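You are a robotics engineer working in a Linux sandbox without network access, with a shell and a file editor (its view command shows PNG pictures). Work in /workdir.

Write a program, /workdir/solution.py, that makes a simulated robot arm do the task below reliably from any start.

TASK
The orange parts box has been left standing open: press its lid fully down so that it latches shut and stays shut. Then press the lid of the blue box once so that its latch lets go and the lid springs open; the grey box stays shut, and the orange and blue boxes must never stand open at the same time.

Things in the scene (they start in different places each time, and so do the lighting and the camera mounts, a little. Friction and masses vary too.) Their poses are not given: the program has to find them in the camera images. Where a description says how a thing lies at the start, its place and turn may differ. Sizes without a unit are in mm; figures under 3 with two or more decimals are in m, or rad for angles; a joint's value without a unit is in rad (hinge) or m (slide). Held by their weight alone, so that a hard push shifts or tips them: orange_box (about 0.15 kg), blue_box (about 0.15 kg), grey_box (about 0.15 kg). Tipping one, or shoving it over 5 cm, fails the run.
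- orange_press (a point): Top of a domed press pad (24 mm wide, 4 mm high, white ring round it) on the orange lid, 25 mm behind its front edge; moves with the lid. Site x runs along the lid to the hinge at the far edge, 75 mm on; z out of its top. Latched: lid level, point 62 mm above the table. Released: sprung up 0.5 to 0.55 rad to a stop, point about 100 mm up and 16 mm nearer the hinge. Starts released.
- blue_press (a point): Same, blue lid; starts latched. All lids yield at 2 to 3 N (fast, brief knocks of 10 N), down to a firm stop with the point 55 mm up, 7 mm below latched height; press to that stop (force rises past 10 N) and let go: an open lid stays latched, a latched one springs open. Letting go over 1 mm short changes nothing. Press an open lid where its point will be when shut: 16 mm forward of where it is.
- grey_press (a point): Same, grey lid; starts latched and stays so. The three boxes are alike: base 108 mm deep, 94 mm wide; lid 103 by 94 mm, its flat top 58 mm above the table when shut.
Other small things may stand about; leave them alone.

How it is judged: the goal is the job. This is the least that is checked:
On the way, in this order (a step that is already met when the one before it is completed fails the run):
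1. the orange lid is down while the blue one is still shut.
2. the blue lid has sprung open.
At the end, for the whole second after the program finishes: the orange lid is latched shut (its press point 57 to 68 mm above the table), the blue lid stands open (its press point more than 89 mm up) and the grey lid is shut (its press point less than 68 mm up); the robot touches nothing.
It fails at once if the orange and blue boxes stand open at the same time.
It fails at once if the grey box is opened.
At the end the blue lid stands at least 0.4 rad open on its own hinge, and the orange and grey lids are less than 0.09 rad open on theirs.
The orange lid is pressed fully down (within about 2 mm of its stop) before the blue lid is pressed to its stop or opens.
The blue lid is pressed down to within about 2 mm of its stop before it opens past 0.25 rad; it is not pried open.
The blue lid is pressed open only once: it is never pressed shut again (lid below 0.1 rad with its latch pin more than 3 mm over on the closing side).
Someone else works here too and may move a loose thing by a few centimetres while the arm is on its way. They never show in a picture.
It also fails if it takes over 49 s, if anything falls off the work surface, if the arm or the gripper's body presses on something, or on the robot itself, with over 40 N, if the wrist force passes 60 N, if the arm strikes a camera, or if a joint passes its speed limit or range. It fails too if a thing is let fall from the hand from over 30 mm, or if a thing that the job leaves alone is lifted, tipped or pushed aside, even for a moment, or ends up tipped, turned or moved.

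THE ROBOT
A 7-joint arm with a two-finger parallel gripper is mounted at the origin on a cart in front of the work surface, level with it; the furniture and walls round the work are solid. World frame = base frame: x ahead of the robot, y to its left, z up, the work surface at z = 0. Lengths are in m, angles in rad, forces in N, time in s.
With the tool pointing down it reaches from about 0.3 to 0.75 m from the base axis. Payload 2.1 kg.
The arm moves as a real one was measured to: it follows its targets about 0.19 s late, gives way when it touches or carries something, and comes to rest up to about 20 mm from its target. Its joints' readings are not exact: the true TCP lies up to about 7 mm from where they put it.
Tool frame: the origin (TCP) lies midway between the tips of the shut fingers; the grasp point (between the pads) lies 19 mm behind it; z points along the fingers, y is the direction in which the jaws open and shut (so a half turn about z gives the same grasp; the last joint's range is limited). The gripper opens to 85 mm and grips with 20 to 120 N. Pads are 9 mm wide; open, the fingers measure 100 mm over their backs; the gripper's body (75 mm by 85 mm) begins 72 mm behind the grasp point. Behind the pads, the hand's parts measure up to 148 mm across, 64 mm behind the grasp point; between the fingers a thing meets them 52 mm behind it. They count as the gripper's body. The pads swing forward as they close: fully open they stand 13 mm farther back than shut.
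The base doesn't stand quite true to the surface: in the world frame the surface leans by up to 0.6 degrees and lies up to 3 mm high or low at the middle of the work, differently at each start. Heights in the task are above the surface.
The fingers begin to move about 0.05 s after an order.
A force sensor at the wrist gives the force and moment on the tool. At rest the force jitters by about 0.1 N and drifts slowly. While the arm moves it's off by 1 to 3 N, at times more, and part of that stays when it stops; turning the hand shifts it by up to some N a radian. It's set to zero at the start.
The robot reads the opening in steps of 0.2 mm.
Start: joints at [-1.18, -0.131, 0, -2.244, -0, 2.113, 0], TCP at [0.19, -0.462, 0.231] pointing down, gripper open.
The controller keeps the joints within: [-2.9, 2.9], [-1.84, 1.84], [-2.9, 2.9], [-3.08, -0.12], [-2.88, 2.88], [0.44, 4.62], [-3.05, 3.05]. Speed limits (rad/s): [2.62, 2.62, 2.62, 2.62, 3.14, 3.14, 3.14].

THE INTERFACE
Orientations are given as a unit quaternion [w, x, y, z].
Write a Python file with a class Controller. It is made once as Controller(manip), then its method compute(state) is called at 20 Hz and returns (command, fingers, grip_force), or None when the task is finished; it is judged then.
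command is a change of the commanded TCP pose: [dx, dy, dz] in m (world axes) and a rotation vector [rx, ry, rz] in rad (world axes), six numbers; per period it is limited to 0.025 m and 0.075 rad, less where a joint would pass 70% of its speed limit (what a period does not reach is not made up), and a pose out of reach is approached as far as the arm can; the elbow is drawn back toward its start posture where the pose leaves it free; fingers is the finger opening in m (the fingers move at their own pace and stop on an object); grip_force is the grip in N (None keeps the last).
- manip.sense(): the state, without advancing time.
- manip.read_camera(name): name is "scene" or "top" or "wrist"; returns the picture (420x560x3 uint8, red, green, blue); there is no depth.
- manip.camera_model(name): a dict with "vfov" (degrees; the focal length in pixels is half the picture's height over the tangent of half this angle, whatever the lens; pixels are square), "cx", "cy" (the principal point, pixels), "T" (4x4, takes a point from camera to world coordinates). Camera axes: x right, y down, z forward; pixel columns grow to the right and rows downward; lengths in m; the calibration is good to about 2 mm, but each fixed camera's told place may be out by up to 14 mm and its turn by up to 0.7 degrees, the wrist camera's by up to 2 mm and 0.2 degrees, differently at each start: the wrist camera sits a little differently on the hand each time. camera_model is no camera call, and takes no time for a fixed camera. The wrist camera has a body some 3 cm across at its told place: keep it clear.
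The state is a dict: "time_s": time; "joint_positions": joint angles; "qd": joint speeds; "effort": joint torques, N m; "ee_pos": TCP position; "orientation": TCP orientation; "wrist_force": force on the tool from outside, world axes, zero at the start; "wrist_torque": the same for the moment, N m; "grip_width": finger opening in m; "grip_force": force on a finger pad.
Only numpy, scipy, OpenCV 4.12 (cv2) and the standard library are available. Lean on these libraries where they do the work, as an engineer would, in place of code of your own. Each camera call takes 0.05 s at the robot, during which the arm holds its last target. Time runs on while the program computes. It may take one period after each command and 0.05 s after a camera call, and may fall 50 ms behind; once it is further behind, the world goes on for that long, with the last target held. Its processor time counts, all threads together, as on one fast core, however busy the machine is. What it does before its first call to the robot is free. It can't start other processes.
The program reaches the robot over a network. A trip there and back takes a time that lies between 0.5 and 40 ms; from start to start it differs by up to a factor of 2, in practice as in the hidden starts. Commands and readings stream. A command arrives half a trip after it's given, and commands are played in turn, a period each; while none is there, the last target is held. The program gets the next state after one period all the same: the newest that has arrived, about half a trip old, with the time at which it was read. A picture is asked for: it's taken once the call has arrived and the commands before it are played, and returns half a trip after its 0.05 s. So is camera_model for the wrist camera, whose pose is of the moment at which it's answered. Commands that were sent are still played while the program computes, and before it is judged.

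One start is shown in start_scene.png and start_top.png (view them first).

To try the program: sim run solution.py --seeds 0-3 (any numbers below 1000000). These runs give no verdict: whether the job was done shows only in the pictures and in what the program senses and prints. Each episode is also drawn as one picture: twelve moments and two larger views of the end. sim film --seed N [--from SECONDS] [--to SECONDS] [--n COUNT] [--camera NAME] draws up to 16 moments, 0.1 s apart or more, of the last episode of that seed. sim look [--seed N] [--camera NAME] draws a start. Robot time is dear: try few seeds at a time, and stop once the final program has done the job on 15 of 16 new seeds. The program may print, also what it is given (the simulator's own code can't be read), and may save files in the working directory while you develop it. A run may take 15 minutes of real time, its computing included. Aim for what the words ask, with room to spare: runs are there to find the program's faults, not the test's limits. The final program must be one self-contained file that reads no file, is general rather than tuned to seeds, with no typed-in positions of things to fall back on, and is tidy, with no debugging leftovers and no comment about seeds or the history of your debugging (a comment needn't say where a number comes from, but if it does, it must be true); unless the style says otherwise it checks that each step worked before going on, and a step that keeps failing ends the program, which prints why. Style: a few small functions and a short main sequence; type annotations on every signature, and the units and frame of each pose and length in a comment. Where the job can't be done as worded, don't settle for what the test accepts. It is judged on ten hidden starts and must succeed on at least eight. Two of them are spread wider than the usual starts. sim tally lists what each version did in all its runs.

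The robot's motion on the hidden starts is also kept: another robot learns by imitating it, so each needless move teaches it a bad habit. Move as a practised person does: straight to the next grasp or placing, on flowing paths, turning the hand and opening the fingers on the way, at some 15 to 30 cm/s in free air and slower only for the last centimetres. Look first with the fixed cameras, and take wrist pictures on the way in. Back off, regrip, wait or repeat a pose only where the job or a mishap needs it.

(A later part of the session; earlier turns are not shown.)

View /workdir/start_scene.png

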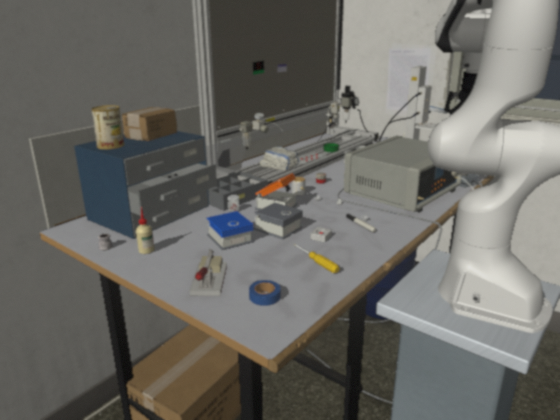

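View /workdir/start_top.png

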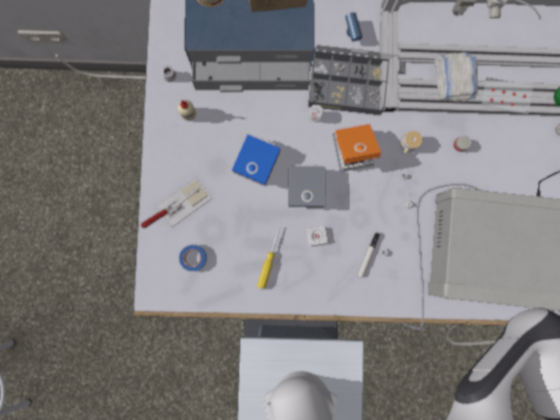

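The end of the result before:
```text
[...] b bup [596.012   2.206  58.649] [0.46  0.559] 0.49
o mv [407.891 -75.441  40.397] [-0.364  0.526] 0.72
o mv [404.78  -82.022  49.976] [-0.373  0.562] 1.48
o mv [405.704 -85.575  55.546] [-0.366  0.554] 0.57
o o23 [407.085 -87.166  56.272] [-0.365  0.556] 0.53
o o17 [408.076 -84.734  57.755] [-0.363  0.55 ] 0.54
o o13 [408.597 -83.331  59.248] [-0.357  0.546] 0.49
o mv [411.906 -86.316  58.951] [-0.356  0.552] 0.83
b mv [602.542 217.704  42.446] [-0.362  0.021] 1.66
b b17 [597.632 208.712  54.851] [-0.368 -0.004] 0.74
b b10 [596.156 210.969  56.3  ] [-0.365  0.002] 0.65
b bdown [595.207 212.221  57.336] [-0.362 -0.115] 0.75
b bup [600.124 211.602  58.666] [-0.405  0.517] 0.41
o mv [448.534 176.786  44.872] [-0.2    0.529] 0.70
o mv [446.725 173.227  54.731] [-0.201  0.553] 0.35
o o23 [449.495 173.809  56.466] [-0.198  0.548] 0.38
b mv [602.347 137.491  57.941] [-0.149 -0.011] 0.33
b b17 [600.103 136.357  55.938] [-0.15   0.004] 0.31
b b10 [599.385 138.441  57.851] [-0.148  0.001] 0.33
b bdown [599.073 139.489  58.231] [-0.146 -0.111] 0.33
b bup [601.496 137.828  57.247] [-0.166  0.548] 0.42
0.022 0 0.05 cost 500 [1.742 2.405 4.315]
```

```bash
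cd /workdir; sed -i '/^for sk in(.018/,$d' a5.py; cat >> a5.py <<'E'
for sk in(.019,.02,.021):
  for k in(0,.03,.05,.07):run(sk,k,.065)
run(.02,.05,.065,True)
cv2.imwrite('m.png',np.hstack([D[1]['pics'][i]['img'][:,:,::-1] for i in (1,7,8)]))
E
python3 a5.py
```

View /workdir/m.png

```text
0.019 0 0.065 cost 534 [1.494 1.776 3.676]
0.019 0.03 0.065 cost 530 [1.964 1.644 2.25 ]
0.019 0.05 0.065 cost 536 [2.404 1.565 1.871]
0.019 0.07 0.065 cost 548 [2.893 1.521 2.293]
0.02 0 0.065 cost 499 [1.423 1.835 3.918]
0.02 0.03 0.065 cost 496 [1.77  1.708 2.365]
0.02 0.05 0.065 cost 503 [2.186 1.632 1.812]
0.02 0.07 0.065 cost 517 [2.635 1.563 2.016]
0.021 0 0.065 cost 487 [1.464 1.914 4.041]
0.021 0.03 0.065 cost 486 [1.659 1.768 2.637]
0.021 0.05 0.065 cost 493 [2.088 1.676 2.039]
0.021 0.07 0.065 cost 509 [2.482 1.6   2.033]
o mv [ 548.211 -144.172   62.902] [-0.281  0.554] 0.40
o mv [ 553.111 -146.533   57.252] [-0.281  0.55 ] 0.41
o mv [ 553.701 -149.209   59.55 ] [-0.272  0.545] 0.44
o o23 [ 556.536 -148.783   59.246] [-0.271  0.541] 0.36
o o17 [ 556.925 -146.535   60.818] [-0.267  0.539] 0.36
o o13 [ 557.151 -145.305   61.759] [-0.267  0.537] 0.40
o mv [ 557.219 -149.482   62.466] [-0.273  0.541] 0.47
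b mv [591.593   0.105  59.168] [0.44  0.019] 0.31
b b17 [593.095   1.724  59.934] [ 0.44  -0.005] 0.38
b b10 [592.976   4.333  61.02 ] [ 0.444 -0.002] 0.34
b bdown [592.744   5.62   61.79 ] [ 0.447 -0.118] 0.34
b bup [595.187   1.9    60.687] [0.46  0.543] 0.41
o mv [398.467 -82.005  57.667] [-0.371  0.55 ] 0.65
o mv [401.814 -84.998  55.715] [-0.38   0.553] 1.52
o mv [404.28  -86.82   57.765] [-0.371  0.538] 0.57
o o23 [406.434 -86.957  58.195] [-0.365  0.538] 0.55
o o17 [407.548 -84.644  59.618] [-0.363  0.529] 0.53
o o13 [408.389 -83.458  60.97 ] [-0.358  0.518] 0.51
o mv [407.315 -88.614  65.84 ] [-0.352  0.549] 1.04
b mv [595.751 212.9    52.988] [-0.368 -0.008] 1.69
b b17 [597.01  209.031  55.575] [-0.369 -0.008] 0.77
b b10 [595.38  211.352  57.687] [-0.365 -0.006] 0.75
b bdown [594.442 212.604  58.399] [-0.362 -0.117] 0.90
b bup [599.819 211.744  61.598] [-0.405  0.486] 0.39
o mv [441.956 170.759  56.649] [-0.205  0.536] 0.65
o mv [444.39  171.185  58.387] [-0.205  0.539] 0.34
o o23 [448.95  173.97   58.175] [-0.197  0.53 ] 0.40
b mv [599.17  138.144  61.783] [-0.15  -0.057] 0.35
b b17 [599.602 136.441  57.336] [-0.15  -0.011] 0.33
b b10 [598.82  138.57   59.353] [-0.148 -0.012] 0.35
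b bdown [598.574 139.594  59.506] [-0.145 -0.118] 0.34
b bup [600.744 137.981  59.114] [-0.166  0.531] 0.35
0.02 0.05 0.065 cost 503 [2.186 1.632 1.812]
```

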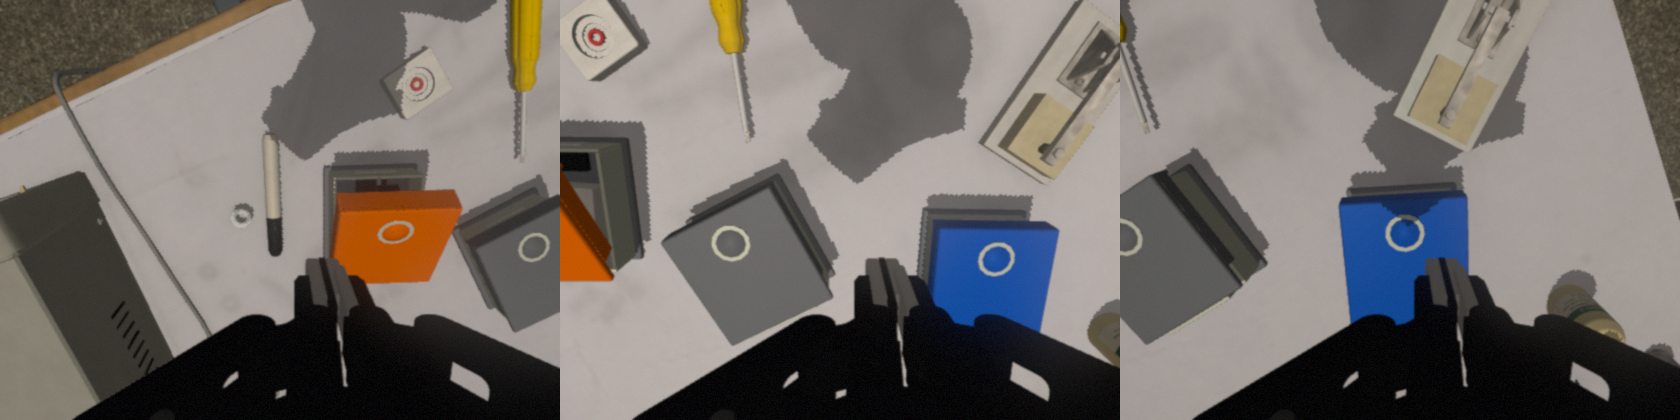

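```bash
cd /workdir; cat > solution.py <<'E'
"""Press the orange box's lid shut, then press the blue box's lid open.

The top camera finds both lids.  On the way in, the wrist camera refines each one by fitting
a hinged slab to its coloured outline.  The shut fingertips press until the wrist feels the
stop, and a picture on the way up shows by the hinge angle whether the press worked.

Lengths are in m, angles in rad, forces in N, times in s.  Poses are in the world (base) frame
unless a comment names another.  Pixels are (column, row).
"""
from dataclasses import dataclass
from itertools import product
from typing import Any, Iterator

import cv2
import numpy as np
from scipy.optimize import least_squares
from scipy.spatial.transform import Rotation, Slerp

State = dict[str, Any]
Camera = dict[str, Any]
Steps = Iterator[np.ndarray]  # one TCP command a period: shift (m) and turn (rad), world axes

# Box frame: origin at the press point of the latched lid, x toward the hinge, z up; m.
HINGE = np.array([0.075, 0.0, -0.012])
LID_CORNERS = np.array(list(product((-0.025, 0.078), (-0.047, 0.047), (-0.024, -0.004))))
LATCHED_HEIGHT = 0.062  # m, press point above the table
STOP_DEPTH = 0.007  # m, from the latched height down to the firm stop
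OPEN_TILT = 0.53  # rad, hinge angle of a released lid
AJAR_TILT = 0.17  # rad, a lid seen tilted further than this is not latched
HUES = {"orange": (3, 20), "blue": (100, 122)}  # OpenCV hue, 0 to 180

IMAGE_SIZE = np.array([560, 420])  # pixels
# What the shut gripper hides in the wrist picture, with a margin; pixels.
HAND_OUTLINE = np.array([(55, 420), (250, 303), (284, 303), (288, 247), (350, 247), (392, 298),
                         (450, 303), (560, 352), (560, 420)], np.int32)
PICTURE_AGE = 0.055  # s, by which a picture is older than the state that comes with it
LOOK_RANGES = (0.16, 0.085, 0.042)  # m, from the TCP to the lid, at which to take pictures

PERIOD = 0.05  # s
ARM_LAG = 0.22  # s, from giving a target to reading the TCP there
TRAVEL_SPEED = 0.28  # m/s
PRESS_SPEED = 0.055  # m/s
ACCELERATION = 1.0  # m/s^2
TURN_SPEED = 1.2  # rad/s
TURN_ACCELERATION = 4.0  # rad/s^2
GAIN = 4.0  # 1/s, speed per distance left
CLEAR_HEIGHT = 0.15  # m, world z of the TCP, well above an open lid
STOP_FORCE = 12.0  # N, upward force that shows a lid is on its stop
GRIP_FORCE = 30.0  # N
ATTEMPTS = 3
APPROACH_TIMEOUT = 8.0  # s


class Fault(Exception):
    """A step failed for good; the message says why."""


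@dataclass
class Lid:
    """The latest estimate of one box's lid."""
    colour: str
    # x, y, z of the press point when latched (m, world), yaw of the box frame, hinge angle (rad)
    pose: np.ndarray

    @property
    def is_open(self) -> bool:
        return bool(self.pose[4] > AJAR_TILT)

    @property
    def top(self) -> float:
        """World z (m) of the lid's highest point: the pad, or the front edge when open."""
        return max(self.pose[2], lid_corners(self.pose)[:, 2].max())


# ---------------------------------------------------------------- vision

def lid_corners(pose: np.ndarray) -> np.ndarray:
    """Corners (8x3, m, world) of a lid at a Lid.pose; the first four are at its front."""
    in_box = Rotation.from_rotvec([0, pose[4], 0]).apply(LID_CORNERS - HINGE) + HINGE
    return Rotation.from_rotvec([0, 0, pose[3]]).apply(in_box) + pose[:3]


def focal_length(camera: Camera) -> float:
    """Focal length in pixels."""
    return IMAGE_SIZE[1] / 2 / np.tan(np.radians(camera["vfov"]) / 2)


def project(camera: Camera, points: np.ndarray) -> np.ndarray:
    """Pixels (Nx2) of points (Nx3, m, world)."""
    local = (points - camera["T"][:3, 3]) @ camera["T"][:3, :3]
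    return local[:, :2] / local[:, 2:] * focal_length(camera) + [camera["cx"], camera["cy"]]


def unproject(camera: Camera, pixel: np.ndarray, height: float) -> np.ndarray:
    """The point (m, world) seen at a pixel, given its world z (m)."""
    origin = camera["T"][:3, 3]
    slope = (pixel - [camera["cx"], camera["cy"]]) / focal_length(camera)
    ray = camera["T"][:3, :3] @ np.append(slope, 1.0)
    return origin + ray * (height - origin[2]) / ray[2]


def colour_blobs(image: np.ndarray, colour: str, min_value: int) -> tuple[np.ndarray, list[np.ndarray]]:
    """The mask of a lid's colour, and the outlines (Nx2, pixels) of its larger blobs."""
    low, high = HUES[colour]
    mask = cv2.inRange(cv2.cvtColor(image, cv2.COLOR_RGB2HSV), (low, 115, min_value), (high, 255, 255))
    contours, _ = cv2.findContours(mask, cv2.RETR_EXTERNAL, cv2.CHAIN_APPROX_NONE)
    return mask, [c[:, 0] for c in contours if cv2.contourArea(c) > 400]


def outline_errors(pose: np.ndarray, camera: Camera, outline: np.ndarray) -> np.ndarray:
    """How far (pixels) each outline point lies outside the silhouette of a lid at a Lid.pose."""
    corners = project(camera, lid_corners(pose))
    hull = corners[cv2.convexHull(corners.astype(np.float32), returnPoints=False)[:, 0]]
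    edges = np.roll(hull, -1, axis=0) - hull
    normals = edges[:, ::-1] * [1, -1] / np.linalg.norm(edges, axis=1, keepdims=True)
    inset = 0.4  # pixels, by which a blob's outermost pixel centres lie inside its edge
    return (outline @ normals.T - (normals * hull).sum(axis=1)).max(axis=1) + inset


def fit_lid(guess: np.ndarray, free: list[int], camera: Camera, outline: np.ndarray) -> tuple[np.ndarray, float]:
    """Fit the free entries of a Lid.pose; returns it and the share of the outline it explains."""
    pose = guess.copy()

    def errors(values: np.ndarray) -> np.ndarray:
        pose[free] = values
        return outline_errors(pose, camera, outline)

    scale = np.array([0.01, 0.01, 0.01, 0.1, 0.1])[free]
    values = guess[free]
    for loss in ("soft_l1", "cauchy"):
        values = least_squares(errors, values, loss=loss, x_scale=scale, ftol=1e-3, max_nfev=20).x
    share = float(np.mean(np.abs(errors(values)) < 1.5))
    return pose, share


def locate_lid(image: np.ndarray, camera: Camera, colour: str, tilt: float) -> Lid | None:
    """Find a lid of known hinge angle in the top picture; its white ring marks the front."""
    mask, outlines = colour_blobs(image, colour, min_value=90)
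    height = LATCHED_HEIGHT + HINGE[0] * np.sin(tilt)  # m, world z of the ring, roughly
    metres_per_pixel = (camera["T"][2, 3] - height) / focal_length(camera)
    fits = []
    for outline in outlines:
        sides = np.array(cv2.minAreaRect(outline)[1]) * metres_per_pixel
        face = cv2.fillConvexPoly(np.zeros_like(mask), cv2.convexHull(outline), 255)
        ring = cv2.findNonZero(cv2.erode(face, np.ones((7, 7), np.uint8)) & ~mask)
        if ring is None or sides.min() < 0.07 or sides.max() > 0.14:
            continue
        pad = unproject(camera, ring[:, 0].mean(axis=0), height)
        inward = unproject(camera, outline.mean(axis=0), height) - pad
        for yaw in np.arctan2(inward[1], inward[0]) + np.array([0.0, -0.35, 0.35]):
            fits.append(fit_lid(np.array([*pad[:2], LATCHED_HEIGHT, yaw, tilt]), [0, 1, 3], camera, outline))
    pose, share = max(fits, key=lambda fit: fit[1], default=(None, 0.0))
    return Lid(colour, pose) if share > 0.6 else None


def in_wrist_view(pixels: np.ndarray) -> np.ndarray:
    """Which pixels (Nx2) lie within the wrist picture and clear of the gripper."""
    clear = [cv2.pointPolygonTest(HAND_OUTLINE, (float(u), float(v)), False) < 0 for u, v in pixels]
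    return np.all((pixels > 2) & (pixels < IMAGE_SIZE - 3), axis=1) & np.array(clear, bool)


def refine_lid(image: np.ndarray, camera: Camera, lid: Lid) -> bool:
    """Update a lid's pose and hinge angle from a wrist picture; False if it is not seen well."""
    expected = project(camera, lid_corners(lid.pose))
    silhouette = cv2.convexHull(expected.astype(np.float32))
    outline = max(colour_blobs(image, lid.colour, min_value=40)[1], default=None,
                  key=lambda o: cv2.intersectConvexConvex(silhouette, cv2.convexHull(o.astype(np.float32)))[0])
    if outline is None:
        return False
    outline = outline[::1 + len(outline) // 150]
    outline = outline[in_wrist_view(outline)]
    if len(outline) < 40:
        return False
    fits = [fit_lid(np.append(lid.pose[:4], tilt), [0, 1, 2, 3, 4], camera, outline) for tilt in (0.0, OPEN_TILT)]
    # m and rad: how far a believable fit may lie from the last place, the nominal height, half open
    centre = np.array([*lid.pose[:2], LATCHED_HEIGHT, lid.pose[3], OPEN_TILT / 2])
    fits = [fit for fit in fits if np.all(np.abs(fit[0] - centre) < [0.08, 0.08, 0.025, 0.7, 0.42])]
    pose, share = max(fits, key=lambda fit: fit[1], default=(None, 0.0))
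    if share < 0.7:
        return False
    lid.pose = pose
    return True


# ---------------------------------------------------------------- the arm

def limit(vector: np.ndarray, length: float) -> np.ndarray:
    """The vector, shortened to the given length if it is longer."""
    return vector * min(1.0, length / max(np.linalg.norm(vector), 1e-9))


def tool_pose(state: State) -> np.ndarray:
    """4x4 transform from the tool frame to the world frame (m)."""
    pose = np.eye(4)
    pose[:3, :3] = Rotation.from_quat(state["orientation"], scalar_first=True).as_matrix()
    pose[:3, 3] = state["ee_pos"]
    return pose


class Arm:
    """Keeps the commanded pose of the downward-pointing tool, and takes wrist pictures."""

    def __init__(self, manip: Any) -> None:
        self.manip = manip
        self.wrist = manip.camera_model("wrist")
        self.state: State = manip.sense()
        tool = tool_pose(self.state)
        self.mount = np.linalg.inv(tool) @ self.wrist["T"]  # camera frame to tool frame, m
        self.target = tool[:3, 3].copy()  # commanded TCP, m, world
        self.yaw = float(np.arctan2(tool[1, 0], tool[0, 0]))  # commanded heading of tool x, rad, world
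        self.velocity = np.zeros(3)  # of the target, m/s, world
        self.turn_rate = 0.0  # rad/s, about world z
        self.offset = np.zeros(2)  # x, y by which the TCP stands off its target, m, world
        self.history = [(self.state["time_s"], *self.target[:2])]  # s, and target x, y in m

    @property
    def tcp(self) -> np.ndarray:
        """The TCP as read, m, world."""
        return self.state["ee_pos"]

    def step(self, velocity: np.ndarray, turn_rate: float = 0.0) -> np.ndarray:
        """The next command, easing toward a velocity (m/s, world) and turn rate (rad/s)."""
        self.velocity += limit(limit(velocity, TRAVEL_SPEED) - self.velocity, ACCELERATION * PERIOD)
        change = np.clip(turn_rate, -TURN_SPEED, TURN_SPEED) - self.turn_rate
        self.turn_rate += np.clip(change, -TURN_ACCELERATION * PERIOD, TURN_ACCELERATION * PERIOD)
        self.target += self.velocity * PERIOD
        self.yaw += self.turn_rate * PERIOD
        self.history.append((self.state["time_s"], *self.target[:2]))
        return np.array([*self.velocity, 0.0, 0.0, self.turn_rate]) * PERIOD

    def learn_offset(self) -> None:
        """Filter the sideways gap between the TCP and the target it should have reached by now."""
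        times, *axes = np.array(self.history[-20:]).T
        due = [np.interp(self.state["time_s"] - ARM_LAG, times, axis) for axis in axes]
        self.offset += 0.12 * (self.tcp[:2] - due - self.offset)

    def can_see(self, lid: Lid) -> bool:
        """Whether the front of a lid should be in the wrist camera's view."""
        camera = {**self.wrist, "T": tool_pose(self.state) @ self.mount}
        return bool(in_wrist_view(project(camera, lid_corners(lid.pose)[:4])).all())

    def look(self, lid: Lid) -> bool:
        """Update a lid from a wrist picture, taken without stopping; False if it is not seen."""
        before = self.state
        image = self.manip.read_camera("wrist")
        self.state = self.manip.sense()
        share = np.clip(1 - PICTURE_AGE / max(self.state["time_s"] - before["time_s"], PICTURE_AGE), 0, 1)
        first, last = tool_pose(before), tool_pose(self.state)
        tool = first + share * (last - first)
        tool[:3, :3] = Slerp([0, 1], Rotation.from_matrix([first[:3, :3], last[:3, :3]]))(share).as_matrix()
        return refine_lid(image, {**self.wrist, "T": tool @ self.mount}, lid)


# ---------------------------------------------------------------- the steps

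def survey(manip: Any, colour_tilts: dict[str, float]) -> list[Lid]:
    """Find the lids, given by colour and hinge angle (rad), with the top camera."""
    camera = manip.camera_model("top")
    for _ in range(ATTEMPTS):
        image = manip.read_camera("top")
        lids = [locate_lid(image, camera, colour, tilt) for colour, tilt in colour_tilts.items()]
        if all(lids):
            return lids
    raise Fault("the top camera does not show both the orange and the blue lid")


def approach(arm: Arm, lid: Lid) -> Steps:
    """Curve down onto a lid's press point, turning to the box and looking on the way.

    The path is a funnel: the nearer the hand is to being over the point, the lower it may go.
    """
    cruise = max(arm.target[2], CLEAR_HEIGHT)  # m, world z
    deadline = arm.state["time_s"] + APPROACH_TIMEOUT
    looked_at, misses = np.inf, 0  # range (m) of the last good picture; bad ones since
    while arm.state["time_s"] < deadline and misses < 2 * ATTEMPTS:
        distance = np.linalg.norm(arm.tcp - [*lid.pose[:2], lid.top])
        if any(distance < mark < looked_at for mark in LOOK_RANGES) and arm.can_see(lid):
            if arm.look(lid):
                looked_at, misses = np.linalg.norm(arm.tcp - [*lid.pose[:2], lid.top]), 0
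                looked_at = min(looked_at, distance) if looked_at < distance + 0.01 else looked_at
            else:
                misses += 1
        arm.learn_offset()
        ahead = lid.pose[:2] - arm.offset - arm.target[:2]  # m, world x and y still to go
        gap = np.linalg.norm(ahead)
        checked = looked_at < LOOK_RANGES[-1]
        if checked and gap < 0.004:
            return
        floor = lid.top + 0.005  # m, world z
        level = floor + (cruise - floor) * (1 - np.exp(-max(gap - 0.005, 0.0) / 0.04))
        turn_rate = (lid.pose[3] - arm.yaw) / (gap / TRAVEL_SPEED + 0.2)
        sideways = limit(1.4 * GAIN * ahead, np.sqrt(0.7 * ACCELERATION * gap))
        yield arm.step(np.append(limit(sideways, TRAVEL_SPEED), GAIN * (level - arm.target[2])), turn_rate)
    raise Fault(f"could not see the {lid.colour} lid well enough to line up over it")


def press(arm: Arm, lid: Lid) -> Steps:
    """Push straight down until the force shows the stop, or the hand is past where that can be."""
    stop = lid.pose[2] - STOP_DEPTH  # m, world z
    resting_force = arm.state["wrist_force"][2]
    firm_periods = 0
    while firm_periods < 2 and arm.tcp[2] > stop - 0.015 and arm.target[2] > arm.tcp[2] - 0.06:
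        speed = np.clip(GAIN * (arm.target[2] - stop), PRESS_SPEED, 1.5 * PRESS_SPEED)
        yield arm.step(np.array([0.0, 0.0, -speed]))
        firm_periods = firm_periods + 1 if arm.state["wrist_force"][2] - resting_force > STOP_FORCE else 0


def release(arm: Arm, lid: Lid, rise: float) -> Steps:
    """Lift straight off a lid, and see how it stands once the TCP is `rise` (m) above its pad."""
    deadline = arm.state["time_s"] + 3.0
    height = lid.pose[2] + rise  # m, world z
    top = max(CLEAR_HEIGHT, height + 0.025)  # m, world z
    while not (arm.tcp[2] > height and arm.look(lid)):
        if arm.state["time_s"] > deadline:
            raise Fault(f"could not see how the {lid.colour} lid stands after pressing it")
        yield arm.step(np.array([0.0, 0.0, 1.5 * GAIN * (top - arm.target[2])]))


def toggle(arm: Arm, lid: Lid, want_open: bool) -> Steps:
    """Press a lid, and again only if the picture shows that the press changed nothing."""
    for _ in range(ATTEMPTS):
        yield from approach(arm, lid)
        if lid.is_open == want_open:
            raise Fault(f"the {lid.colour} lid is not as it was left; a press would undo it")
        yield from press(arm, lid)
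        yield from release(arm, lid, rise=0.075 if want_open else 0.035)
        if lid.is_open == want_open:
            return
        print(f"the {lid.colour} lid did not change when pressed")
    raise Fault(f"the {lid.colour} lid would not {'open' if want_open else 'latch'} in {ATTEMPTS} presses")


def job(arm: Arm) -> Steps:
    """The main sequence."""
    orange, blue = survey(arm.manip, {"orange": OPEN_TILT, "blue": 0.0})
    yield from toggle(arm, orange, want_open=False)
    yield from toggle(arm, blue, want_open=True)
    print("done: the orange lid latched and the blue lid stands open")


class Controller:
    """Plays the job one period at a time, with the fingers shut."""

    def __init__(self, manip: Any) -> None:
        self.arm = Arm(manip)
        self.steps = job(self.arm)

    def compute(self, state: State) -> tuple[np.ndarray, float, float] | None:
        self.arm.state = state
        try:
            command = next(self.steps, None)
        except Fault as fault:
            print(f"stopped: {fault}")
            return None
        return None if command is None else (command, 0.0, GRIP_FORCE)
E
cat > mkdbg.sh <<'E'
cat solution.py > dbg.py; cat >> dbg.py <<'P'

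import pickle, time as _t
np.set_printoptions(suppress=True, precision=3, linewidth=200)
LOG=dict(log=[],pics=[])
_rf=refine_lid
def refine_lid(image,camera,lid):
    p0=lid.pose.copy(); t=_t.process_time(); ok=_rf(image,camera,lid); t=_t.process_time()-t
    LOG['pics'].append(dict(img=image,cam=camera,prior=p0,pose=lid.pose.copy(),colour=lid.colour,ok=ok,t=ARM[0].state['time_s']))
    print('%.2f look %s %s'%(ARM[0].state['time_s'],lid.colour,ok),(lid.pose[:3]*1e3).round(1),lid.pose[3:],'shift',((lid.pose-p0)[:2]*1e3).round(1),'tcp-pt',((ARM[0].tcp-lid.pose[:3])*1e3).round(0),'%.0fms'%(t*1e3))
    return ok
_pr=press
def press(arm,lid):
    yield from _pr(arm,lid)
    print('%.2f pressed'%arm.state['time_s'],'tcp-pt',((arm.tcp-lid.pose[:3])*1e3).round(1),arm.state['wrist_force'].round(1))
_C=Controller; ARM=[]
class Controller(_C):
    def __init__(s,m):
        super().__init__(m); ARM[:]=[s.arm]
    def compute(s,st):
        r=super().compute(st)
        LOG['log'].append(np.r_[st['time_s'],s.arm.target,st['ee_pos'],st['wrist_force'],s.arm.yaw,s.arm.offset])
        if r is None: pickle.dump(LOG,open('dump/r_%d.pkl'%_t.time_ns(),'wb'))
        return r
P
E
sh mkdbg.sh; mkdir -p old; mv dump/e_* old/; sim run dbg.py --seeds 0-3
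```

```text
seed 0: ran (9.12 s)
  peaks (forces smoothed over 0.04 s; joint_speed as a share of its limit): {'wrist_N': 20.86, 'joint_speed': 0.18}
  printed:
    2.03 look orange True [ 555.  -147.6   57.5] [-0.27   0.552] shift [-5.7 -7.7] tcp-pt [-35. -13. 159.] 19ms
    2.35 look orange True [ 556.1 -147.5   58.8] [-0.27   0.546] shift [1.1 0. ] tcp-pt [ -4.   3. 118.] 20ms
    2.61 look orange True [ 556.3 -146.1   61. ] [-0.268  0.55 ] shift [0.3 1.4] tcp-pt [ 3.  2. 74.] 21ms
    4.01 pressed tcp-pt [ 9.1 -0.5 -7.4] [-6.5  1.4 15. ]
    4.77 look orange True [ 578.  -153.4   58.2] [-0.238  0.017] shift [21.6 -7.3] tcp-pt [-4.  0. 60.] 27ms
    5.28 look blue True [589.8   1.9  56.5] [0.445 0.013] shift [-7.1 -5.9] tcp-pt [  -6. -104.   92.] 26ms
    5.73 look blue True [592.8   2.2  60.4] [ 0.437 -0.002] shift [3.  0.3] tcp-pt [ -7. -14.  67.] 27ms
    6.05 look blue True [593.3   4.5  59.1] [0.446 0.018] shift [0.5 2.3] tcp-pt [-7. -1. 31.] 28ms
    6.90 pressed tcp-pt [-5.3 -0.  -3.2] [-8.5 -1.1 15.6]
    7.82 look blue True [595.7   1.   59.2] [0.471 0.273] shift [ 2.4 -3.5] tcp-pt [ 3. -0. 90.] 17ms
    done: the orange lid latched and the blue lid stands open
seed 1: ran (9.89 s)
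  peaks (forces smoothed over 0.04 s; joint_speed as a share of its limit): {'wrist_N': 19.09, 'joint_speed': 0.26}
  printed:
    1.74 look orange True [401.9 -83.7  54.9] [-0.37   0.546] shift [  5.1 -27.1] tcp-pt [-41. -41. 168.] 24ms
    2.31 look orange True [406.8 -85.2  60.7] [-0.354  0.507] shift [ 4.9 -1.5] tcp-pt [-14.  13.  99.] 21ms
    2.47 look orange True [407.7 -84.   63.2] [-0.356  0.497] shift [0.9 1.2] tcp-pt [-12.  11.  70.] 32ms
    4.02 pressed tcp-pt [ -0.7   3.9 -15.6] [-4.9  3.3 17.4]
    4.78 look orange True [430.8 -92.9  59.1] [-0.332  0.007] shift [23.1 -8.9] tcp-pt [-16.   8.  60.] 25ms
    6.05 look blue True [596.7 215.9  48.3] [-0.367  0.006] shift [ 18.  -20.8] tcp-pt [-70. -64. 103.] 28ms
    6.57 look blue True [595.2 211.5  55.6] [-0.368 -0.017] shift [-1.5 -4.4] tcp-pt [-11.   1.  61.] 24ms
    6.78 look blue True [594.4 211.9  60. ] [-0.367 -0.047] shift [-0.9  0.4] tcp-pt [-3.  3. 26.] 20ms
    7.67 pressed tcp-pt [ 3.   2.3 -7.2] [-3.7  0.5 13.7]
    8.59 look blue True [603.2 212.6  57.1] [-0.425  0.231] shift [8.8 0.7] tcp-pt [ 8.  4. 94.] 22ms
    done: the orange lid latched and the blue lid stands open
seed 2: ran (10.2 s)
  peaks (forces smoothed over 0.04 s; joint_speed as a share of its limit): {'wrist_N': 18.49, 'joint_speed': 0.26}; upsets: ['orange_box was moved 19 mm at 3.1 s']
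  printed:
    2.63 look orange True [446.4 175.2  53.7] [-0.206  0.526] shift [ -9.3 -11.2] tcp-pt [-35. -60. 174.] 27ms
    3.14 look orange True [463.3 167.1  60.3] [-0.198  0.545] shift [16.9 -8.1] tcp-pt [-15.   8. 108.] 19ms
    3.36 look orange True [465.1 168.9  60.7] [-0.191  0.519] shift [1.8 1.8] tcp-pt [-13.  14.  70.] 39ms
    4.96 pressed tcp-pt [  4.8   8.8 -10.2] [-6.  -0.4 16.8]
    5.72 look orange True [484.  168.8  54.6] [-0.238  0.022] shift [18.9 -0.1] tcp-pt [-5.  9. 60.] 28ms
    6.38 look blue False [606.5 147.7  62. ] [-0.165  0.   ] shift [0. 0.] tcp-pt [-59.  12.  88.] 21ms
    6.50 look blue True [599.5 139.1  60. ] [-0.149 -0.032] shift [-7.  -8.5] tcp-pt [-31.  17.  79.] 20ms
    6.62 look blue True [599.4 139.   58.2] [-0.15  -0.001] shift [-0.1 -0.1] tcp-pt [-18.  15.  70.] 18ms
    7.08 look blue True [598.5 139.4  58. ] [-0.148  0.003] shift [-0.8  0.4] tcp-pt [-3.  2. 31.] 19ms
    7.98 pressed tcp-pt [ 0.6  0.2 -4.1] [-4.4  0.2 14.6]
    8.89 look blue True [607.  138.4  55.3] [-0.167  0.234] shift [ 8.5 -1. ] tcp-pt [ 7. -0. 91.] 29ms
    done: the orange lid latched and the blue lid stands open
seed 3: ran (9.72 s)
  peaks (forces smoothed over 0.04 s; joint_speed as a share of its limit): {'wrist_N': 19.75, 'joint_speed': 0.2}; upsets: ['orange_box was moved 25 mm at 2.0 s']
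  printed:
    2.48 look orange True [517.7  53.2  56.2] [0.196 0.538] shift [-14.4  22.9] tcp-pt [-14. -47. 156.] 24ms
    2.78 look orange True [519.6  54.6  56.6] [0.196 0.532] shift [1.9 1.4] tcp-pt [  6. -19. 120.] 22ms
    3.19 look orange True [521.7  56.3  59.9] [0.199 0.508] shift [2.  1.7] tcp-pt [ 7.  2. 74.] 27ms
    4.49 pressed tcp-pt [  4.8   0.1 -10.1] [-6.2  0.1 14.8]
    5.25 look orange True [539.2  58.4  57.4] [ 0.231 -0.024] shift [17.5  2.1] tcp-pt [-2. -3. 62.] 27ms
    5.77 look blue True [ 572.6 -102.1   58.7] [-0.147 -0.02 ] shift [4. 2.] tcp-pt [-31. 104.  90.] 23ms
    6.23 look blue True [569.  -99.9  57. ] [-0.146 -0.017] shift [-3.6  2.2] tcp-pt [-12.  19.  72.] 21ms
    6.60 look blue True [568.2 -98.5  56.4] [-0.146 -0.014] shift [-0.8  1.5] tcp-pt [-4. -0. 31.] 23ms
    7.50 pressed tcp-pt [-1.7 -0.4 -4.6] [-6.3  1.1 14.9]
    8.42 look blue True [ 574.4 -101.1   57. ] [-0.15   0.223] shift [ 6.2 -2.7] tcp-pt [ 8. -1. 90.] 24ms
    done: the orange lid latched and the blue lid stands open
seed 0 drawn, picture: /workdir/pics/film_21_0.png
seed 1 drawn, picture: /workdir/pics/film_21_1.png
seed 2 drawn, picture: /workdir/pics/film_21_2.png
seed 3 drawn, picture: /workdir/pics/film_21_3.png
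4 run
```

```bash
cd /workdir; sim film --seed 1 --from 2.6 --to 5.2 --n 12 --camera wrist; cat > a6.py <<'E'
import pickle,glob,sys,numpy as np
np.set_printoptions(suppress=True,linewidth=200,precision=1)
f=sorted(glob.glob('dump/r_*'))[int(sys.argv[1])]
L=np.array(pickle.load(open(f,'rb'))['log'])
for i,r in enumerate(L):
    if i%2==0 and i>0:
        v=(r[4:7]-L[i-2,4:7])/(r[0]-L[i-2,0])
        print('%.2f'%r[0],r[1:4]*1e3,r[4:7]*1e3,'v',(v*1e3).round(),'F',r[7:10],'%.2f'%r[10],r[11:13]*1e3)
E
python3 a6.py 1
```

View /workdir/pics/film_21_1.png

```text
picture: /workdir/pics/part_0_1.png
0.17 [ 198.9 -449.8  229.2] [ 190.4 -462.1  229.2] v [0. 0. 0.] F [-0.1 -0.  -0.2] -1.12 [ 0. -0.]
0.27 [ 211.7 -431.3  229.2] [ 190.8 -461.9  229.2] v [ 4.  2. -1.] F [-0.8 -0.1 -0.1] -1.07 [-0.2 -0.4]
0.37 [ 227.7 -408.3  229.2] [ 194.6 -458.9  227.9] v [ 38.  31. -12.] F [-1.4 -0.9 -0.4] -1.01 [-0.7 -1.6]
0.47 [ 243.6 -385.3  229.2] [ 204.8 -448.8  225.4] v [102. 101. -26.] F [-1.4 -2.4 -0.2] -0.95 [-1.4 -3.9]
0.57 [ 259.5 -362.2  229.2] [ 221.4 -430.8  223.4] v [166. 180. -19.] F [-0.8 -0.3  0.1] -0.90 [-1.9 -6.9]
0.67 [ 275.3 -339.1  229.2] [ 241.3 -407.6  223.2] v [199. 233.  -2.] F [ 0.3  0.1 -0.1] -0.84 [-1.5 -9.4]
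0.77 [ 291.  -315.9  229.2] [ 260.5 -382.5  224.3] v [191. 251.  11.] F [-0.1 -0.2 -0.9] -0.79 [ -0.4 -10.9]
0.87 [ 306.6 -292.7  229.2] [ 277.6 -357.4  225.7] v [171. 251.  14.] F [ 1.1  1.2 -0.6] -0.74 [  0.9 -11.6]
0.97 [ 322.2 -269.4  229.2] [ 293.  -332.9  226.7] v [155. 245.  10.] F [-0.5  0.6 -0.5] -0.68 [  1.9 -11.9]
1.07 [ 337.7 -246.1  229.2] [ 307.9 -308.8  227.2] v [148. 241.   5.] F [-0.   0.4 -0.7] -0.63 [  2.5 -11.8]
1.17 [ 353.2 -222.8  229.2] [ 322.7 -284.8  227.3] v [149. 240.   1.] F [-0.1  0.8 -0.3] -0.57 [  2.8 -11.6]
1.27 [ 368.7 -199.5  229.2] [ 337.8 -260.8  227.3] v [151. 240.  -0.] F [-0.2  0.1  0.3] -0.52 [  2.9 -11.3]
1.37 [ 384.3 -176.2  229.1] [ 352.9 -236.8  227.3] v [151. 240.   0.] F [-0.8 -0.5  1.4] -0.46 [  2.9 -10.9]
1.47 [ 399.8 -152.9  229.1] [ 367.6 -212.8  227.2] v [147. 240.  -0.] F [ 0.4 -0.2 -0.1] -0.41 [  2.7 -10.4]
1.57 [ 415.5 -129.7  228.9] [ 380.6 -188.4  226.5] v [130. 244.  -8.] F [-0.2 -1.   0.5] -0.35 [ 2.2 -9.8]
1.67 [ 431.2 -106.5  228.7] [ 391.9 -163.9  225.8] v [113. 245.  -7.] F [-0.8  0.1 -0. ] -0.30 [ 0.8 -9.1]
1.77 [447.3 -83.6 228.2] [ 403.1 -140.1  226.5] v [111. 238.   7.] F [-0.5 -0.2  0.5] -0.24 [-1.2 -8.4]
1.87 [463.7 -60.9 227.2] [ 415.5 -117.1  228.1] v [124. 230.  16.] F [-0.3 -0.4 -0.5] -0.19 [-3.6 -7.8]
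1.97 [480.4 -38.6 225.2] [429.1 -94.  229.4] v [136. 230.  13.] F [-0.3 -0.6 -0.2] -0.13 [-6.1 -7.4]
2.07 [495.8 -18.9 221.5] [443.8 -70.4 229.8] v [147. 236.   5.] F [-1.8 -0.2  0.7] -0.08 [-8.4 -6.9]
2.17 [509.6  -2.3 215. ] [459.5 -47.1 229. ] v [156. 233.  -8.] F [-1.   0.6  0. ] -0.03 [-10.4  -6.3]
2.27 [521.6  11.2 205. ] [474.9 -26.4 226.5] v [154. 208. -25.] F [0.6 0.6 0.3] 0.02 [-12.1  -5.7]
2.37 [531.7  21.6 190.9] [489.4  -8.7 221.5] v [145. 176. -50.] F [0.2 1.2 0.6] 0.06 [-13.3  -5.2]
2.52 [535.8  34.2 179.9] [509.5  12.2 206.8] v [127. 132. -93.] F [-0.7  0.6  0.5] 0.10 [-14.   -4.7]
2.62 [534.   45.3 167.5] [517.8  21.2 194.7] v [  83.   89. -122.] F [ 0.8 -0.  -1.2] 0.13 [-14.4  -4.3]
2.73 [533.4  51.4 151.8] [523.3  29.3 183.1] v [  55.   81. -116.] F [ 0.6 -0.2 -0. ] 0.16 [-13.7  -4. ]
2.88 [532.9  54.8 136.8] [526.9  45.6 165.6] v [  23.  103. -110.] F [-0.7  0.3 -0.9] 0.17 [-12.3  -3.7]
2.98 [531.8  56.1 126.1] [528.3  52.7 156.8] v [ 14.  71. -89.] F [-0.4  0.4  0.1] 0.18 [-10.7  -2.7]
3.08 [530.5  56.2 119.3] [529.5  56.5 146.4] v [  11.   38. -103.] F [-1.4  0.3 -0.2] 0.19 [-9.2 -1.6]
3.24 [530.5  56.2 111.1] [528.3  58.4 128.2] v [  -7.   12. -115.] F [-0.4 -0.4 -0.8] 0.19 [-8.5 -1.1]
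3.34 [530.5  56.2 102.8] [527.2  58.4 120.2] v [-11.   0. -80.] F [-0.9 -0.4 -0.8] 0.19 [-8.5 -1.1]
3.44 [530.5  56.2  94.6] [527.4  57.9 114.5] v [  1.  -6. -57.] F [-1.1 -0.   0.2] 0.19 [-8.5 -1.1]
3.54 [530.5  56.2  86.3] [527.6  57.4 108.7] v [  2.  -5. -59.] F [-0.9  0.6  0.2] 0.19 [-8.5 -1.1]
3.64 [530.5  56.2  78.1] [527.6  57.1 101.6] v [ -0.  -3. -71.] F [-0.4 -0.2  0.3] 0.19 [-8.5 -1.1]
3.74 [530.5  56.2  69.8] [527.   56.8  94.2] v [ -6.  -3. -74.] F [-1.8  0.1  2.9] 0.19 [-8.5 -1.1]
3.84 [530.5  56.2  63.7] [526.4  56.5  87.1] v [ -6.  -3. -71.] F [-1.8 -0.1  2.6] 0.19 [-8.5 -1.1]
3.94 [530.5  56.2  58.2] [526.2  56.3  79.8] v [ -2.  -2. -74.] F [-2.   0.3  2.7] 0.19 [-8.5 -1.1]
4.04 [530.5  56.2  52.7] [526.   56.2  72.5] v [ -2.  -1. -73.] F [-1.5 -0.5  2.3] 0.19 [-8.5 -1.1]
4.14 [530.5  56.2  47.2] [526.   56.2  65.9] v [ -0.   0. -66.] F [-1.5 -0.3  1.7] 0.19 [-8.5 -1.1]
4.24 [530.5  56.2  41.7] [526.   56.3  60.3] v [  0.   0. -56.] F [-2.5 -0.1  4.7] 0.19 [-8.5 -1.1]
4.34 [530.5  56.2  36.2] [526.3  56.3  55.7] v [  3.   1. -47.] F [-1.8 -0.5  2. ] 0.19 [-8.5 -1.1]
4.44 [530.5  56.2  30.7] [526.5  56.4  50.5] v [  1.   1. -52.] F [-4.9 -0.2 12.6] 0.19 [-8.5 -1.1]
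4.54 [530.5  56.2  32.7] [526.7  56.4  49.9] v [ 2.  0. -6.] F [-5.8 -0.3 14.1] 0.19 [-8.5 -1.1]
4.64 [530.5  56.2  44.7] [526.9  56.4  49.8] v [ 3. -0. -1.] F [-6.5 -0.1 15.8] 0.19 [-8.5 -1.1]
4.74 [530.5  56.2  66.7] [527.1  56.4  50.1] v [ 2. -0.  3.] F [-4.8 -0.1 12.5] 0.19 [-8.5 -1.1]
4.84 [530.5  56.2  94.7] [527.9  56.3  51.4] v [ 7. -1. 14.] F [-2.   0.3  1.9] 0.19 [-8.5 -1.1]
4.94 [530.5  56.2 121.1] [529.8  56.2  55.4] v [20. -1. 40.] F [-2.   0.1 -0.9] 0.19 [-8.5 -1.1]
5.04 [530.5  56.2 138.4] [532.3  55.9  68.3] v [ 25.  -2. 129.] F [-0.6  0.1 -2.2] 0.19 [-8.5 -1.1]
5.14 [530.5  56.2 145.7] [535.1  55.4  91. ] v [ 27.  -5. 228.] F [-0.3 -0.  -0.5] 0.19 [-8.5 -1.1]
5.30 [532.5  49.  149.4] [537.5  55.1 129.7] v [ 16.  -2. 244.] F [ 0.  -0.1  0.8] 0.16 [-5.  -1.1]
5.40 [536.9  32.4 151. ] [536.9  55.  143.4] v [ -6.  -1. 138.] F [-0.8  0.8  1.5] 0.12 [-2.4 -1. ]
5.50 [543.1   7.  149.9] [536.7  51.6 148.6] v [ -2. -33.  51.] F [-1.1  1.3  0.3] 0.07 [-0.7 -0.7]
5.60 [549.2 -19.5 147.5] [537.6  40.  148.8] v [  10. -116.    3.] F [-0.6  1.6 -0.1] 0.03 [0.  0.1]
5.70 [555.1 -42.6 143.7] [539.6  19.  148.6] v [  20. -210.   -2.] F [-1.5  2.1  0.6] -0.00 [-0.5  1.5]
5.87 [561.1 -62.1 137.8] [545.9 -24.3 147.2] v [  38. -260.   -9.] F [-0.6 -0.5  0.1] -0.04 [-1.6  2.7]
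5.97 [566.3 -78.  129.1] [549.2 -42.6 144.8] v [  32. -183.  -24.] F [-0.6  0.4  0.3] -0.07 [-2.5  2. ]
6.07 [570.7 -89.9 117. ] [552.7 -57.8 140.9] v [  35. -152.  -38.] F [-0.7 -0.4  0.4] -0.09 [-3.4  1.5]
6.17 [572.8 -96.  101.8] [555.8 -72.5 134.8] v [  31. -147.  -62.] F [-0.7 -0.6  0.5] -0.11 [-4.9  1.7]
6.33 [574.  -98.7  87.9] [559.2 -91.7 118.4] v [  21. -115.  -98.] F [-0.8 -0.6 -0.9] -0.13 [-6.7  1.8]
6.43 [ 575.2 -100.    78.5] [561.6 -96.6 107.4] v [  23.  -50. -110.] F [-0.1 -0.5 -0.2] -0.13 [-7.8  1.2]
6.53 [ 575.8 -100.2   71.1] [563.4 -98.3  95.1] v [  18.  -17. -123.] F [-1.  -0.  -0.1] -0.14 [-8.4  1. ]
6.70 [ 575.8 -100.2   63.5] [564.9 -98.9  77. ] v [   9.   -4. -109.] F [-0.7  0.5 -0.8] -0.14 [-8.4  1. ]
6.80 [ 575.8 -100.2   57.9] [565.8 -99.   70.6] v [  9.  -1. -63.] F [-0.3 -0.1 -0.5] -0.14 [-8.4  1. ]
6.90 [ 575.8 -100.2   52.4] [566.5 -99.   65.5] v [  7.  -0. -51.] F [-0.4  0.  -0.5] -0.14 [-8.4  1. ]
7.00 [ 575.8 -100.2   46.9] [566.9 -99.1  60.7] v [  4.  -0. -49.] F [-0.2 -0.1 -0.1] -0.14 [-8.4  1. ]
7.10 [ 575.8 -100.2   41.4] [566.7 -99.   56.4] v [ -2.   1. -43.] F [-1.4  0.6  1.9] -0.14 [-8.4  1. ]
7.20 [ 575.8 -100.2   35.9] [566.5 -98.9  53.4] v [ -2.   1. -30.] F [-3.3  0.8  7.3] -0.14 [-8.4  1. ]
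7.30 [ 575.8 -100.2   30.4] [566.5 -98.9  52.4] v [ 0.  1. -9.] F [-4.1  0.8  9.1] -0.14 [-8.4  1. ]
7.40 [ 575.8 -100.2   24.9] [566.5 -98.9  52.1] v [-0. -0. -3.] F [-5.1  0.9 11.3] -0.14 [-8.4  1. ]
7.50 [ 575.8 -100.2   21.9] [566.5 -98.8  51.8] v [ 0.  1. -3.] F [-6.3  1.1 14.9] -0.14 [-8.4  1. ]
7.60 [ 575.8 -100.2   28.9] [566.5 -98.8  51.5] v [-0.  0. -3.] F [-7.6  1.2 18.2] -0.14 [-8.4  1. ]
7.70 [ 575.8 -100.2   45.9] [566.5 -98.9  51.5] v [ 0. -0. -0.] F [-7.7  1.2 18.2] -0.14 [-8.4  1. ]
7.80 [ 575.8 -100.2   72.1] [566.9 -98.9  51.9] v [ 4. -0.  4.] F [-5.3  0.3 12.7] -0.14 [-8.4  1. ]
7.90 [ 575.8 -100.2  100.1] [568.7 -99.2  53.3] v [18. -4. 14.] F [-2.2  0.1  1.5] -0.14 [-8.4  1. ]
8.00 [ 575.8 -100.2  126.8] [ 572.9 -100.    58.3] v [43. -7. 50.] F [-1.7  0.1 -0.7] -0.14 [-8.4  1. ]
8.10 [ 575.8 -100.2  144.7] [ 577.2 -100.8   73. ] v [ 43.  -8. 147.] F [-0.3 -0.  -1.7] -0.14 [-8.4  1. ]
8.20 [ 575.8 -100.2  152.5] [ 580.6 -101.5   97.3] v [ 34.  -7. 243.] F [-1.1 -0.5 -0.9] -0.14 [-8.4  1. ]
8.30 [ 575.8 -100.2  154.5] [ 582.4 -102.   124.1] v [ 18.  -5. 268.] F [-0.9  0.4  2. ] -0.14 [-8.4  1. ]
```

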